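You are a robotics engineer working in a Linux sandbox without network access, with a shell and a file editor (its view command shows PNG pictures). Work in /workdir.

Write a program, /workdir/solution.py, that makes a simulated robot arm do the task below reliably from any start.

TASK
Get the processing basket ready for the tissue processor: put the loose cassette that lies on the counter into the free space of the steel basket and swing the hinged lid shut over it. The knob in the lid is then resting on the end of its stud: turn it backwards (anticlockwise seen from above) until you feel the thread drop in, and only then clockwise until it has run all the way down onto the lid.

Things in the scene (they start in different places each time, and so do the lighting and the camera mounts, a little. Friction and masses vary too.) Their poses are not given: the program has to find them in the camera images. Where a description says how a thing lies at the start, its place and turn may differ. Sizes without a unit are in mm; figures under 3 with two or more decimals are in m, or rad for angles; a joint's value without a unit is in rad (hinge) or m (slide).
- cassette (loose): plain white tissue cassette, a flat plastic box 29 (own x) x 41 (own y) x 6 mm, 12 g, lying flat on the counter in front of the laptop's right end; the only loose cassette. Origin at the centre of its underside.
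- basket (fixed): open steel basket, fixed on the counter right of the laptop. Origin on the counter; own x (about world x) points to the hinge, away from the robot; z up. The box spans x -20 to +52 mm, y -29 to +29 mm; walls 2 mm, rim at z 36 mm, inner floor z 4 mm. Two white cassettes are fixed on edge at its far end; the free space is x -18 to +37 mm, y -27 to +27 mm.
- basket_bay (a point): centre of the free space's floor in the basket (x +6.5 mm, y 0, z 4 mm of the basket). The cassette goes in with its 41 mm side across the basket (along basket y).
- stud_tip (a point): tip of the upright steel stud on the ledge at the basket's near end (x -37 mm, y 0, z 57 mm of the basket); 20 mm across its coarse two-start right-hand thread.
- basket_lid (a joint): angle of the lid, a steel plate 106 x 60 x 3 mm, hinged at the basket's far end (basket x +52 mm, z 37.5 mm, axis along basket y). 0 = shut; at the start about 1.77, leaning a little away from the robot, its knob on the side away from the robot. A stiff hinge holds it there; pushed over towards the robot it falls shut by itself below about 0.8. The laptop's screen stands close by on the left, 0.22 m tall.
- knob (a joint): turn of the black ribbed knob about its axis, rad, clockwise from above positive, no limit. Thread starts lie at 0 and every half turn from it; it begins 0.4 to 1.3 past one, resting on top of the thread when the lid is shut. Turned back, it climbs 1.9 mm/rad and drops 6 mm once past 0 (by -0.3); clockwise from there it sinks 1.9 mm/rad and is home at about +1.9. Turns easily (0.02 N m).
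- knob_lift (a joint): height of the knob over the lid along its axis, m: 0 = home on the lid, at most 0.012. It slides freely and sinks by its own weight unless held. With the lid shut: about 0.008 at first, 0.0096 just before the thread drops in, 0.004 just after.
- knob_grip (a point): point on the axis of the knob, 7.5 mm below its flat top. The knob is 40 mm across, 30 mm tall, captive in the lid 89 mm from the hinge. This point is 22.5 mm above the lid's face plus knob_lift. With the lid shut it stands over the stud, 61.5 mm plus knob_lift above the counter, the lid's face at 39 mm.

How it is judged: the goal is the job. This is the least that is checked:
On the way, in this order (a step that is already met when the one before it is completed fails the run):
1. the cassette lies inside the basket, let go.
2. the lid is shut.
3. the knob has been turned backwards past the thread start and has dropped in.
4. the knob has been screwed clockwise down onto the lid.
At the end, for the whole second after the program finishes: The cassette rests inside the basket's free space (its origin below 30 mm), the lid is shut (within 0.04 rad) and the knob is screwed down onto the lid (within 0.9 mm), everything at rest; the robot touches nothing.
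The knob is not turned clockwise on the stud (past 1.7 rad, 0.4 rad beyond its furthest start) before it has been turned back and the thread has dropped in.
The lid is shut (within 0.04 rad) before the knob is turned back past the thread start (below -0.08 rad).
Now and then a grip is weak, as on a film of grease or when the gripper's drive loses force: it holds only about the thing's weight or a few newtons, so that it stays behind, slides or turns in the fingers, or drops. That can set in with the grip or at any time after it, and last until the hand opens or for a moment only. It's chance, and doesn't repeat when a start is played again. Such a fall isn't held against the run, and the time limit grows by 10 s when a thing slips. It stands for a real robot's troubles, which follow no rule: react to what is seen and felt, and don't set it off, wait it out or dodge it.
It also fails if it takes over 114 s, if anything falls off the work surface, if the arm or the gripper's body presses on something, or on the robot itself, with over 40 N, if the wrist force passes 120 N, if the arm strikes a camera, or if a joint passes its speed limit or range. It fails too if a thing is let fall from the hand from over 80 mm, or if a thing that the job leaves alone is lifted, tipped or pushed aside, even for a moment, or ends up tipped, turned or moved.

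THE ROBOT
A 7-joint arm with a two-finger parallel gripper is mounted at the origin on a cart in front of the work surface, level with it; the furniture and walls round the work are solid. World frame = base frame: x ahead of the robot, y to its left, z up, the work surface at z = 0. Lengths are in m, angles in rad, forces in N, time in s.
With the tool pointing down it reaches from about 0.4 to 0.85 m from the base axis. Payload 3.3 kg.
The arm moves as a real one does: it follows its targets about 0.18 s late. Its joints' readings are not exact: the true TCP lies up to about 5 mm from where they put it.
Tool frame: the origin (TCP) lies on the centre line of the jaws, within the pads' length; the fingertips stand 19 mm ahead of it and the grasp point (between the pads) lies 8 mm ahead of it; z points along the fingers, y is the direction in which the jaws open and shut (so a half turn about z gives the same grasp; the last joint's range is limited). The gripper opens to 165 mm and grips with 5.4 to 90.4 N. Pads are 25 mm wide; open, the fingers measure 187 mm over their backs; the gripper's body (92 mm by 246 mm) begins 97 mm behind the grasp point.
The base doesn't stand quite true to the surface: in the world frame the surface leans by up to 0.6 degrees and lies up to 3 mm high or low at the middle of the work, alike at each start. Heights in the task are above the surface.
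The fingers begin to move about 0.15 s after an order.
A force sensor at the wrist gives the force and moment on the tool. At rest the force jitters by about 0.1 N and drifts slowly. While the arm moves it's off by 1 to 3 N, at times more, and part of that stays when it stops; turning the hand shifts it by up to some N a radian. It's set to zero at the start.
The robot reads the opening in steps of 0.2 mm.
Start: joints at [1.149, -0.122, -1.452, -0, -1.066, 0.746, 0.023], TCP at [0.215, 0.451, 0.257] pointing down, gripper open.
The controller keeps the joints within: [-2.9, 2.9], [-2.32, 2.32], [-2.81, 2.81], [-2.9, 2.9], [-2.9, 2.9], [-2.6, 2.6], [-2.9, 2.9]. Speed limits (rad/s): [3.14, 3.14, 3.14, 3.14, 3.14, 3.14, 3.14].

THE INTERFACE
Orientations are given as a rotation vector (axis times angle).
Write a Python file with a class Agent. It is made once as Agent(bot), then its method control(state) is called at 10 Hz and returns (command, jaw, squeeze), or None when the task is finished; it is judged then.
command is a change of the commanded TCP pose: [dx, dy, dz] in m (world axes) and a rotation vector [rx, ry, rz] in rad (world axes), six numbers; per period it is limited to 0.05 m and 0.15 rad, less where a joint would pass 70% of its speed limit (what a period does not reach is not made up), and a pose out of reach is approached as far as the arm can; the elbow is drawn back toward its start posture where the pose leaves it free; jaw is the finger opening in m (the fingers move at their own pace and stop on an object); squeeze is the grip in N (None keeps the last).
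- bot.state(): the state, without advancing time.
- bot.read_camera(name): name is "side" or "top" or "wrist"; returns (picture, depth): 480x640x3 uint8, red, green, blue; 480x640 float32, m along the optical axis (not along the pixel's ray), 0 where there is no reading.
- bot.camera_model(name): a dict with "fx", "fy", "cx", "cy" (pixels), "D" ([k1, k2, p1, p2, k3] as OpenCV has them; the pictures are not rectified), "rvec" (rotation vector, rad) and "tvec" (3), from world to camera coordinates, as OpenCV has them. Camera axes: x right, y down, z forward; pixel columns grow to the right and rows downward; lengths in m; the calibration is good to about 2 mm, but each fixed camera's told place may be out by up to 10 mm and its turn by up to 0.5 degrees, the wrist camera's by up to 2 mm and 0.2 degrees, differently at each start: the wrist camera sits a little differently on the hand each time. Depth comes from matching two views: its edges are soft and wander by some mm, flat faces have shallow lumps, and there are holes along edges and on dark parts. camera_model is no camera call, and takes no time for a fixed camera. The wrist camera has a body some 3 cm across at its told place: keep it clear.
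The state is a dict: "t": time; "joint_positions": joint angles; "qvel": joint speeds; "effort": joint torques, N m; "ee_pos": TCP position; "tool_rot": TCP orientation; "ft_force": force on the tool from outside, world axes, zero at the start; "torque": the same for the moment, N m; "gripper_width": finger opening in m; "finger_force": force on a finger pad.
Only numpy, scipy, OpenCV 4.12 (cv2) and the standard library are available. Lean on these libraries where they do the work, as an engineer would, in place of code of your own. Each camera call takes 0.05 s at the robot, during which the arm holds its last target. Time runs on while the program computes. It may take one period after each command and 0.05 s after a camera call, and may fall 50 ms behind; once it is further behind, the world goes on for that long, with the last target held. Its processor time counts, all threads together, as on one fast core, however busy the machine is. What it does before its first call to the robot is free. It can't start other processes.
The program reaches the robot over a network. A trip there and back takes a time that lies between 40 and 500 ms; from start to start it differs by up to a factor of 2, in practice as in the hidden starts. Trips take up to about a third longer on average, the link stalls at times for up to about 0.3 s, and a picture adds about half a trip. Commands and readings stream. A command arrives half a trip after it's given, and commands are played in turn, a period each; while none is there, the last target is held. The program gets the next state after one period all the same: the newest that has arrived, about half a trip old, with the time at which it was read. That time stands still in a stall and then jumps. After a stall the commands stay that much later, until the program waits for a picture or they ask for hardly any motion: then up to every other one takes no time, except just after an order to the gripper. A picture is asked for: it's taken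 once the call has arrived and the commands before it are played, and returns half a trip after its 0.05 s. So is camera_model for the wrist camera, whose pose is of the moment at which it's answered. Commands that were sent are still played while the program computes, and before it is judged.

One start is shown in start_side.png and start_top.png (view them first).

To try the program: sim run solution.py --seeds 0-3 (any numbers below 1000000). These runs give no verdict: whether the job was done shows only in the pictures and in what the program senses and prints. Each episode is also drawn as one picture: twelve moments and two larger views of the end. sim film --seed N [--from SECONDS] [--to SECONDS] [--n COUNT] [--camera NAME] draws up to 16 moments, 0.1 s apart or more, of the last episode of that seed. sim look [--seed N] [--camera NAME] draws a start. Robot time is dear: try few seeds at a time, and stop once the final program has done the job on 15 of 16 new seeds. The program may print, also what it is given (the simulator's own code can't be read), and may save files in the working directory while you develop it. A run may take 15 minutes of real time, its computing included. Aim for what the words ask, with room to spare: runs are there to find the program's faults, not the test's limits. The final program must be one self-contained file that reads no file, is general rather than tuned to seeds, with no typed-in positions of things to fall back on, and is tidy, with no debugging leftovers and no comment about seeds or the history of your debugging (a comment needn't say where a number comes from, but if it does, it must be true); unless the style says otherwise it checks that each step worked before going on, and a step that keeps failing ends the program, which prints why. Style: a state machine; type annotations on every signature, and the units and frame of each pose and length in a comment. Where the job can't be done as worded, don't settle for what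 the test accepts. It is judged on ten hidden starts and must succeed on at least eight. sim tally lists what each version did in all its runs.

```bash
cd /workdir; ls -la; sim --help; nproc; python3 -c "import cv2,scipy,numpy;print(cv2.__version__,scipy.__version__,numpy.__version__)"; python3 -c "import matplotlib"
```

View /workdir/start_side.png

View /workdir/start_top.png

```text
total 876
drwxr-xr-x  3 agent agent   4096 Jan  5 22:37 .
drwxr-xr-x 23 root  root    4096 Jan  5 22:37 ..
drwxr-xr-x  2 agent agent   4096 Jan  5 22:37 pics
-rw-r--r--  1 agent agent 450910 Jan  1  1970 start_side.png
-rw-r--r--  1 agent agent 427672 Jan  1  1970 start_top.png
usage: sim [-h] {run,look,film,tally} ...

positional arguments:
  {run,look,film,tally}

options:
  -h, --help            show this help message and exit
4
4.12.0 1.16.1 2.3.5
Traceback (most recent call last):
  File "<string>", line 1, in <module>
    import matplotlib
ModuleNotFoundError: No module named 'matplotlib'
```

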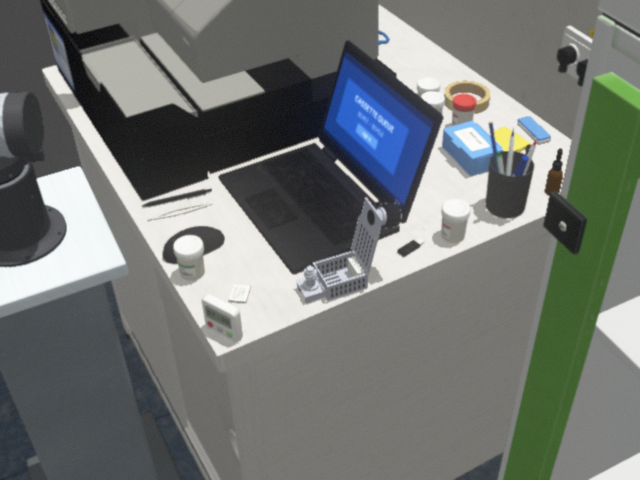

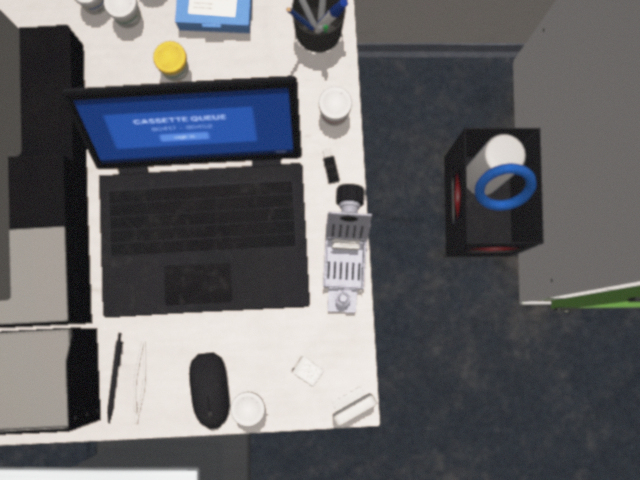

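```bash
cd /workdir; for c in run look film tally; do sim $c --help; done; sim tally; ls pics
```

```text
usage: sim run [-h] [--seeds SEEDS] [--film] program

positional arguments:
  program

options:
  -h, --help     show this help message and exit
  --seeds SEEDS
  --film
usage: sim look [-h] [--seed SEED] [--camera CAMERA]

options:
  -h, --help       show this help message and exit
  --seed SEED
  --camera CAMERA
usage: sim film [-h] [--seed SEED] [--from START] [--to STOP] [--n N]
                [--camera CAMERA]

options:
  -h, --help       show this help message and exit
  --seed SEED
  --from START
  --to STOP
  --n N
  --camera CAMERA
usage: sim tally [-h] [program]

positional arguments:
  program

options:
  -h, --help  show this help message and exit
no runs yet
```

```bash
cd /workdir; for s in 1 2 3 4 5 6; do sim look --seed $s --camera top; done; sim look --seed 1 --camera wrist; sim look --seed 1; ls pics
```

```text
picture: /workdir/pics/look_1.png
picture: /workdir/pics/look_2.png
picture: /workdir/pics/look_3.png
picture: /workdir/pics/look_4.png
picture: /workdir/pics/look_5.png
picture: /workdir/pics/look_6.png
picture: /workdir/pics/look_7.png
picture: /workdir/pics/look_8.png
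look_1.png
look_2.png
look_3.png
look_4.png
look_5.png
look_6.png
look_7.png
look_8.png
```

```bash
cd /workdir; python3 -c "
import cv2,numpy as np
I=[cv2.imread(f'pics/look_{i}.png') for i in range(1,9)]
print([i.shape for i in I])
cv2.imwrite('pics/m.png',np.vstack([np.hstack(I[:3]),np.hstack(I[3:6])]))"
```

View /workdir/pics/m.png

View /workdir/pics/look_7.png

View /workdir/pics/look_8.png

```text
[(480, 640, 3), (480, 640, 3), (480, 640, 3), (480, 640, 3), (480, 640, 3), (480, 640, 3), (480, 640, 3), (480, 640, 3)]
```

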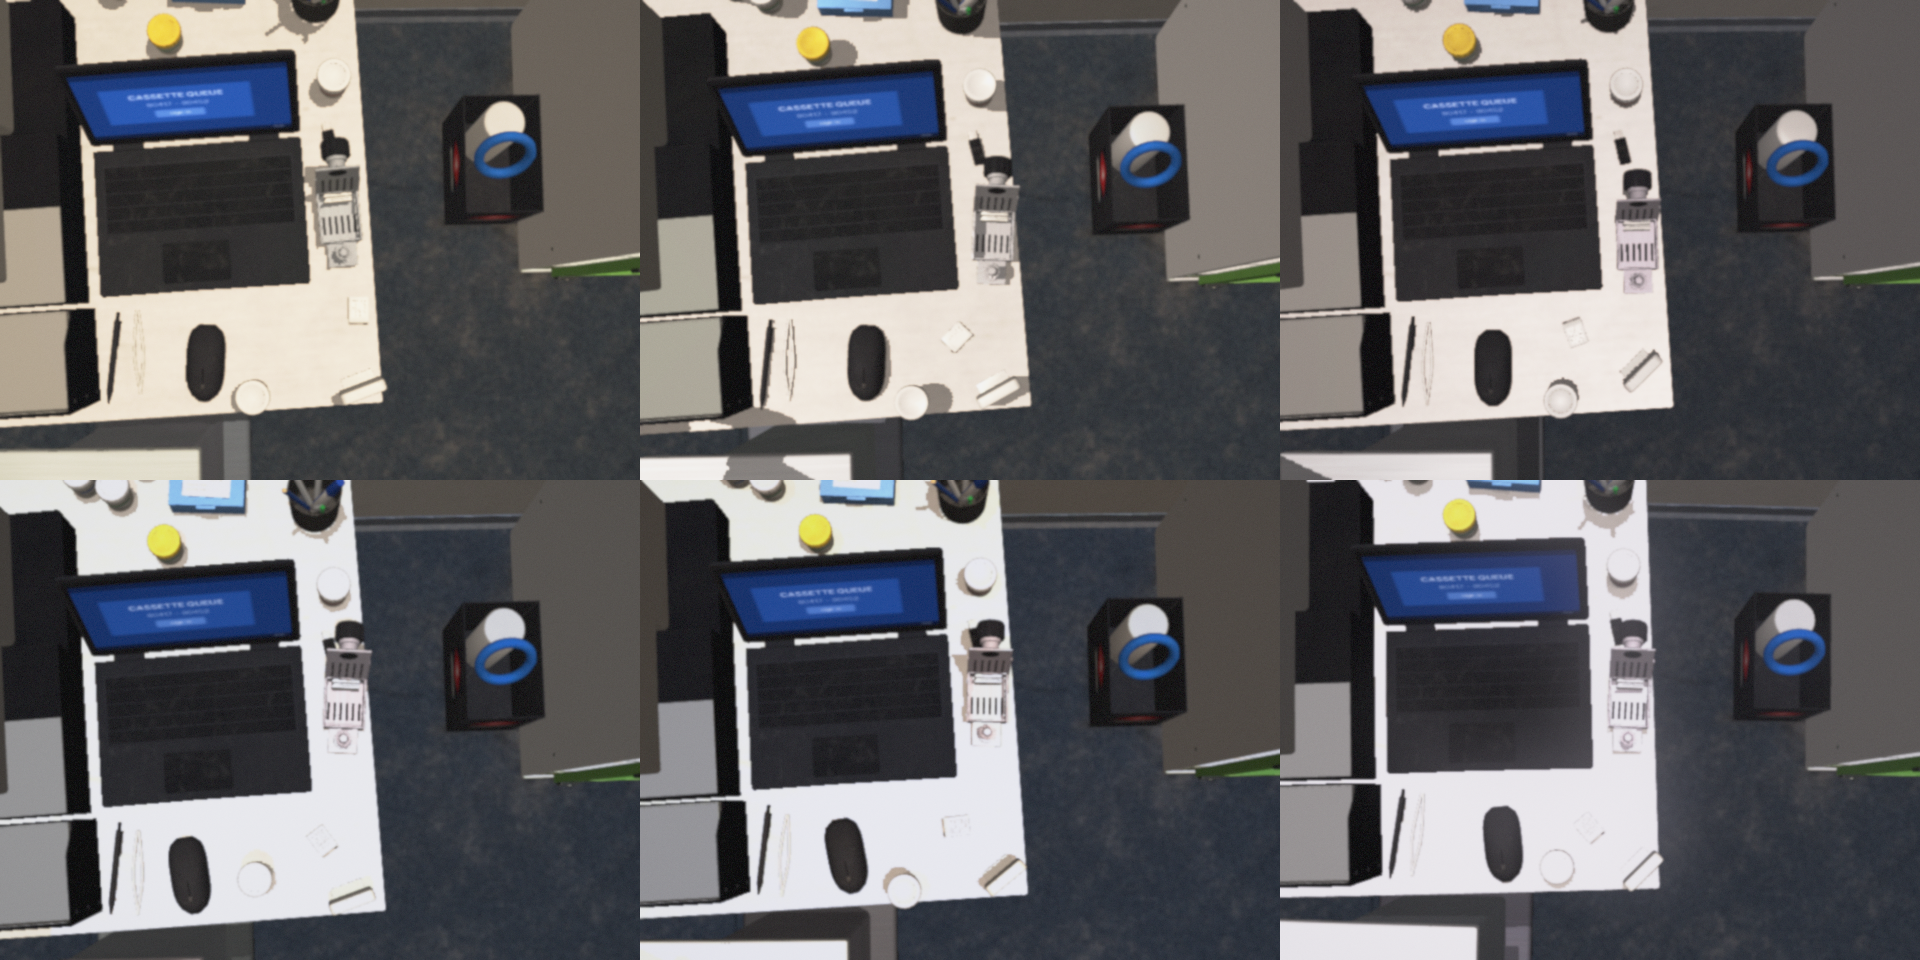

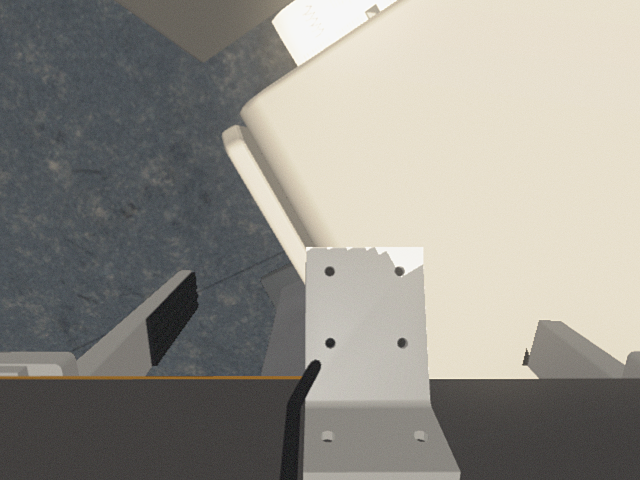

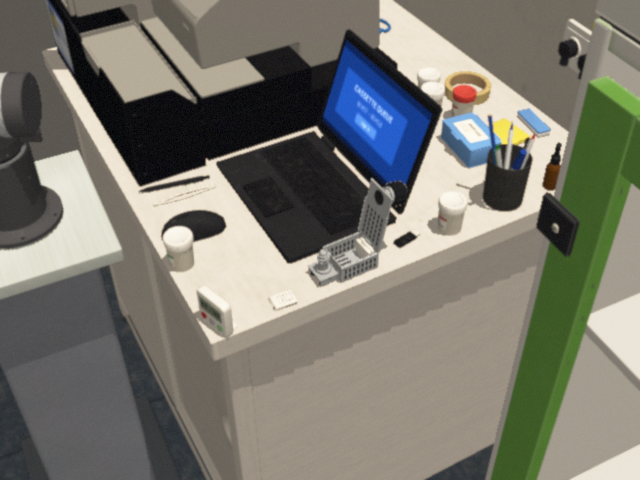

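```bash
cd /workdir; mkdir -p data; cat > probe0.py <<'E'
import pickle, numpy as np, time
class Agent:
    def __init__(s,bot):
        s.bot=bot; s.n=0
    def control(s,st):
        print(st)
        d={'st':st}
        for c in ('top','side','wrist'):
            d[c]=(s.bot.read_camera(c),s.bot.camera_model(c)); print(c,d[c][1],s.bot.state()['t'])
        pickle.dump(d,open('data/p0_%d.pkl'%int(time.time()*1000%1e7),'wb'))
        return None
E
sim run probe0.py --seeds 4; ls data pics
```

```text
seed 4: ran (2.68 s)
  peaks (forces smoothed over 0.04 s; joint_speed as a share of its limit): {'wrist_N': 0.07, 'joint_speed': 0.0}
  printed:
    {'t': 0.0, 'joint_positions': array([ 1.14746101, -0.12012204, -1.45446986,  0.00182267, -1.06708755,
            0.744714  ,  0.02332846]), 'qvel': array([-4.23976880e-04,  8.60011076e-05, -1.45852581e-03,  4.61642512e-04,
            1.40091481e-04, -4.40005902e-04, -1.39543615e-04]), 'effort': array([ 6.63034386e-02, -2.23567226e+01,  2.65723525e+01, -1.12337117e+00,
            2.49749110e+00,  8.30628215e-02, -3.44633051e-03]), 'ee_pos': array([0.21478529, 0.45048968, 0.2548811 ]), 'tool_rot': array([ 1.67229310e+00, -2.65387426e+00,  1.63368671e-03]), 'ft_force': array([0., 0., 0.]), 'torque': array([ 0.00650301, -0.00467073,  0.00698349]), 'finger_force': 0.0, 'gripper_width': 0.165242}
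    top {'fx': 964.7643474136044, 'fy': 964.7643474136044, 'cx': 318.90949212309425, 'cy': 253.74106006939382, 'D': array([-0.098572,  0.      ,  0.      ,  0.      ,  0.      ]), 'rvec': array([ 2.15107487, -2.22800322,  0.09479146]), 'tvec': array([-0.31857422,  0.47338183,  1.36149509])} 0.2917
    side {'fx': 824.6439681329933, 'fy': 824.6439681329933, 'cx': 318.48313343394955, 'cy': 227.22398934349306, 'D': array([-0.04596708,  0.        ,  0.        ,  0.        ,  0.        ]), 'rvec': array([ 2.24388809, -0.5071561 ,  0.25384383]), 'tvec': array([-0.55735486, -0.00179198,  1.46345244])} 0.6417
    wrist {'fx': 364.54674864057307, 'fy': 364.54674864057307, 'cx': 313.7925828334633, 'cy': 241.67682994502144, 'D': array([-0.00526847,  0.        ,  0.        ,  0.        ,  0.        ]), 'rvec': array([-2.81139156,  0.63831248,  0.0884395 ]), 'tvec': array([0.01458111, 0.44773848, 0.58348908])} 1.225
1 run
data:
p0_6393387.pkl

pics:
look_1.png
look_2.png
look_3.png
look_4.png
look_5.png
look_6.png
look_7.png
look_8.png
m.png
```

```bash
cd /workdir; cat > u.py <<'E'
import pickle,glob,cv2,numpy as np
from scipy.spatial.transform import Rotation as R
np.set_printoptions(precision=4,suppress=True,linewidth=160)
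def K(m): return np.array([[m['fx'],0,m['cx']],[0,m['fy'],m['cy']],[0,0,1]])
def cloud(dep,m):
    v,u=np.mgrid[:480,:640]
    n=cv2.undistortPoints(np.stack([u,v],-1).reshape(-1,1,2).astype(np.float64),K(m),m['D']).reshape(480,640,2)
    P=np.dstack([n*dep[...,None],dep]); Rm=R.from_rotvec(m['rvec']).as_matrix()
    return (P-m['tvec'])@Rm
def col(z,a,b,valid=None):
    o=cv2.applyColorMap(np.clip((z-a)/(b-a)*255,0,255).astype(np.uint8),cv2.COLORMAP_TURBO)
    if valid is not None:o[~valid]=0
    return o
E
python3 -c "
from u import *
d=pickle.load(open(glob.glob('data/p0*')[0],'rb'))
st=d['st'];Rt=R.from_rotvec(st['tool_rot']).as_matrix();print(Rt)
o=[]
for c in ('top','side','wrist'):
  (im,dep),m=d[c];Rm=R.from_rotvec(m['rvec']).as_matrix();C=-Rm.T@m['tvec'];print(c,C)
  P=cloud(dep,m);o.append(np.vstack([im[...,::-1],col(P[...,2],-.02,.4,dep>0)]))
  if c=='top':
    for n,(u,v) in dict(cass=(321,360),stud=(342,258),knob=(348,152),scr=(290,85),scr2=(70,100),lap=(305,305),jar=(255,398),timer=(350,415),mach=(30,280),m2=(10,100),m3=(30,400),pen=(318,5),cab=(600,200),green=(600,297),corner=(380,425)).items(): print(n,P[v,u])
  if c=='side':
    for u,v in [(250,20),(200,40),(300,30),(370,10),(130,80),(60,40),(610,100),(565,220),(575,55)]: print(u,v,P[v,u])
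  if c=='wrist':
    print(Rt.T@(C-st['ee_pos']));print(Rt.T@Rm.T)
    T=(P-st['ee_pos'])@Rt
    for u,v in [(360,260),(310,255),(415,255),(360,380),(360,430),(200,390),(200,470),(180,285),(120,350),(555,330),(600,360),(40,360)]: print(u,v,dep[v,u],T[v,u])
    print(P[100,400],P[200,550],P[110,270])
cv2.imwrite('pics/m.png',np.hstack(o))
"
```

View /workdir/pics/m.png

```text
[[-0.4316 -0.9021 -0.0035]
 [-0.9021  0.4316 -0.0034]
 [ 0.0046  0.0017 -1.    ]]
top [ 0.3604 -0.3157  1.3963]
cass [ 0.3097 -0.3328 -0.0016]
stud [ 0.4527 -0.3667  0.0478]
knob [ 0.5878 -0.3769  0.1304]
scr [ 0.6637 -0.3036  0.1993]
scr2 [ 0.6533 -0.0257  0.2056]
lap [ 0.3897 -0.3125  0.0017]
jar [ 0.2625 -0.2391  0.0532]
timer [ 0.2308 -0.3711  0.0156]
mach [0.4315 0.0458 0.142 ]
m2 [0.6836 0.0846 0.0967]
m3 [0.275  0.0508 0.135 ]
pen [ 0.8257 -0.3465  0.0266]
cab [ 0.5594 -0.8332 -0.2576]
green [ 0.3604 -0.3157  1.3963]
corner [ 0.2116 -0.4155 -0.0169]
side [ 0.0038 -1.2299  0.9694]
250 20 [0.5082 0.0686 0.2625]
200 40 [0.4114 0.0738 0.2406]
300 30 [0.6156 0.0813 0.2132]
370 10 [0.7841 0.1077 0.2095]
130 80 [0.2905 0.1524 0.1441]
60 40 [0.2007 0.3419 0.1568]
610 100 [ 0.4435 -0.8478  0.6353]
565 220 [ 0.4058 -0.8703  0.5455]
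575 55 [ 1.0459 -0.2143  0.2128]
wrist [0.2405 0.5331 0.4462]
[-0.0847  0.0128 -0.1917]
[[ 0.0006  0.9664  0.2569]
 [-1.      0.0004  0.0009]
 [ 0.0008 -0.2569  0.9664]]
360 260 0.08552625 [-0.0586  0.002  -0.1101]
310 255 0.12683167 [-0.0477  0.0142 -0.0703]
415 255 0.08557836 [-0.0597 -0.0109 -0.1098]
360 380 0.08100464 [-0.0342  0.0026 -0.1213]
360 430 0.069815315 [-0.0319  0.004  -0.1335]
200 390 0.08844705 [-0.0272  0.0405 -0.1155]
200 470 0.065628394 [-0.0281  0.0334 -0.1389]
180 285 0.19396117 [-0.0127  0.0842 -0.0102]
120 350 0.13564384 [-0.0109  0.0852 -0.071 ]
555 330 0.14838609 [-0.0117 -0.0855 -0.0575]
600 360 0.12636095 [-0.0124 -0.0867 -0.0801]
40 360 0.10846012 [-0.0228  0.0946 -0.096 ]
[0.2769 0.5334 0.2968] [0.314  0.4742 0.3048] [0.2294 0.5532 0.2853]
```

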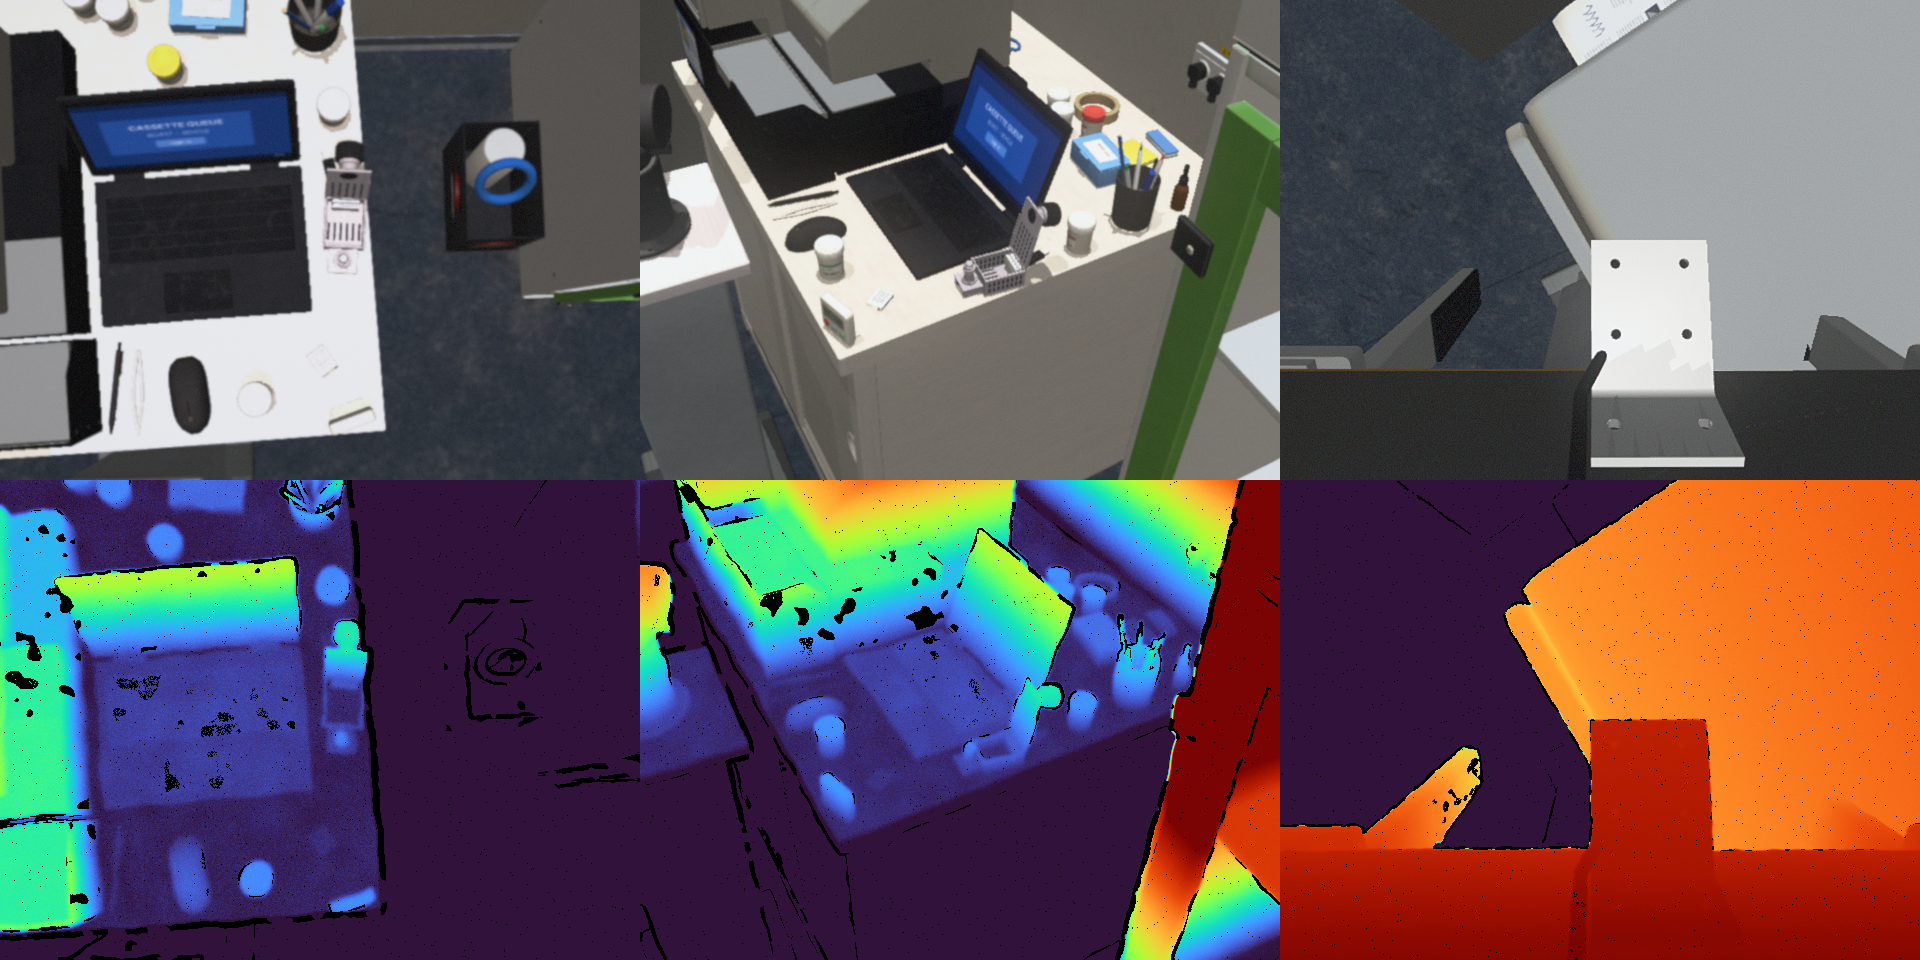

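```bash
cd /workdir; cat > probe1.py <<'E'
import pickle, numpy as np, time
from scipy.spatial.transform import Rotation as R
def down(yaw): # yaw = direction of the camera side
    return R.from_euler('z',yaw)*R.from_matrix(np.diag([-1.,1,-1]))
class Agent:
    def __init__(s,bot):
        s.bot=bot; s.g=s.run(); s.log=[]; s.pics=[]; s.jaw=.165
    def control(s,st):
        s.st=st
        c=next(s.g,None)
        s.log.append((st,s.p.copy(),s.r.as_rotvec(),s.jaw))
        if c is None:
            pickle.dump((s.log,s.pics),open('data/p1.pkl','wb')); return None
        return c,s.jaw,10
    def step(s,p,r):
        c=np.r_[p-s.p,(r*s.r.inv()).as_rotvec()]; s.p=np.array(p); s.r=r; return c
    def move(s,p,r,T,wait=10):
        p0,r0=s.p.copy(),s.r; w=(r*r0.inv()).as_rotvec(); n=int(T*10)
        for i in range(1,n+1):
            a=i/n; a=a*a*(3-2*a)
            yield s.step(p0+(np.array(p)-p0)*a,R.from_rotvec(w*a)*r0)
        for i in range(wait): yield np.zeros(6)
    def pic(s,c='wrist'):
        s.pics.append((c,s.bot.read_camera(c),s.bot.camera_model(c),s.bot.state()))
        print(c,s.st['t'],np.round(s.st['ee_pos']-s.p,4),np.round(s.st['joint_positions'],2),np.round(s.st['ft_force'],2))
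    def run(s):
        s.p=s.st['ee_pos'].copy(); s.r=R.from_rotvec(s.st['tool_rot'])
        s.pic('top');s.pic()
        yield from s.move([.2,.42,.52],down(1.125),2); s.pic()
        for a in (.75,.35,-.1):
            yield from s.move([.42*np.cos(a),.42*np.sin(a),.52],down(a),1.5); s.pic()
        yield from s.move([.33,-.33,.3],down(0),2.5); s.pic()
        yield from s.move([.40,-.375,.16],down(0),2); s.pic(); s.pic('side')
        yield from s.move([.39,-.375,.10],down(0),1.5); s.pic()
        s.jaw=.06
        yield from s.move([.33,-.33,.16],down(0),1.5,3)
        yield from s.move([.27,-.29,.13],down(-.8),2); s.pic(); s.pic('side')
        s.jaw=0.
        yield from s.move([.25,-.34,.11],down(0),2); s.pic(); s.pic('side')
        s.jaw=.1
        yield from s.move([.33,-.40,.11],down(1.57),2.5); s.pic(); s.pic('side')
        yield from s.move([.42,-.36,.2],down(0),2.5)
        yield from s.move([.42,-.36,.2],R.from_euler('y',-.3)*down(0),1.5); s.pic()
        yield from s.move([.45,-.30,.2],down(-1.57),2.5); s.pic()
E
sim run probe1.py --seeds 4; ls pics
```

```text
seed 4: ran (51.96 s, 0.07 s of it while the program computed)
  peaks (forces smoothed over 0.04 s; joint_speed as a share of its limit): {'wrist_N': 1.55, 'joint_speed': 0.37}
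  printed:
    top 0.0 [0. 0. 0.] [ 1.15 -0.12 -1.45  0.   -1.07  0.74  0.02] [0. 0. 0.]
    wrist 0.0 [0. 0. 0.] [ 1.15 -0.12 -1.45  0.   -1.07  0.74  0.02] [0. 0. 0.]
    wrist 3.85 [0.0006 0.0014 0.0031] [ 1.15 -0.01 -0.83 -0.   -1.08  1.23  0.03] [0.09 0.08 0.16]
    wrist 6.9917 [0.0002 0.0008 0.0025] [ 0.78 -0.12 -0.92 -0.   -1.12  1.21  0.03] [-0.28  0.85  0.04]
    wrist 10.0917 [0.0003 0.001  0.0026] [ 0.38 -0.12 -0.92 -0.   -1.12  1.21  0.03] [-0.43  1.77 -0.04]
    wrist 13.2417 [0.0004 0.0009 0.0026] [-0.07 -0.12 -0.92 -0.   -1.12  1.21  0.03] [-0.07  3.01  0.02]
    wrist 17.3583 [0.0006 0.0008 0.0023] [-0.76 -0.2  -1.43  0.   -1.1   0.8  -0.76] [-0.19  2.81  0.19]
    wrist 21.05 [0.0005 0.0007 0.0026] [-0.73 -0.   -1.53  0.   -0.97  0.64 -0.73] [-0.12  2.73  0.05]
    side 21.05 [0.0005 0.0007 0.0026] [-0.73 -0.   -1.53  0.   -0.97  0.64 -0.73] [-0.12  2.73  0.05]
    wrist 24.575 [0.0004 0.0008 0.0026] [-0.74  0.   -1.63  0.   -0.94  0.56 -0.75] [-0.38  2.76  0.03]
    wrist 29.975 [0.0002 0.001  0.0026] [-0.79 -0.39 -1.9  -0.   -1.11  0.52  0.01] [1.51 3.8  0.01]
    side 29.975 [0.0002 0.001  0.0026] [-0.79 -0.39 -1.9  -0.   -1.11  0.52  0.01] [1.51 3.8  0.01]
    wrist 33.8417 [0.0004 0.0008 0.0025] [-0.91 -0.31 -1.88  0.   -1.06  0.5  -0.91] [ 0.04  2.78 -0.16]
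    side 33.8417 [0.0004 0.0008 0.0025] [-0.91 -0.31 -1.88  0.   -1.06  0.5  -0.91] [ 0.04  2.78 -0.16]
    wrist 38.625 [0.0006 0.0009 0.0027] [-0.86 -0.05 -1.67  0.   -0.96  0.57 -2.43] [ 0.82 -0.95 -0.09]
    side 38.625 [0.0006 0.0009 0.0027] [-0.86 -0.05 -1.67  0.   -0.96  0.57 -2.43] [ 0.82 -0.95 -0.09]
    wrist 45.65 [0.0004 0.0009 0.0026] [-0.88 -0.21 -1.67  0.23 -0.97  0.51 -0.88] [-0.48  2.63 -0.93]
    wrist 49.825 [0.0009 0.001  0.0025] [-0.56 -0.02 -1.47 -0.   -1.    0.69  1.01] [ 3.39  3.61 -0.08]
seed 4 drawn, picture: /workdir/pics/film_2_4.png
1 run
film_2_4.png
look_1.png
look_2.png
look_3.png
look_4.png
look_5.png
look_6.png
look_7.png
look_8.png
m.png
```

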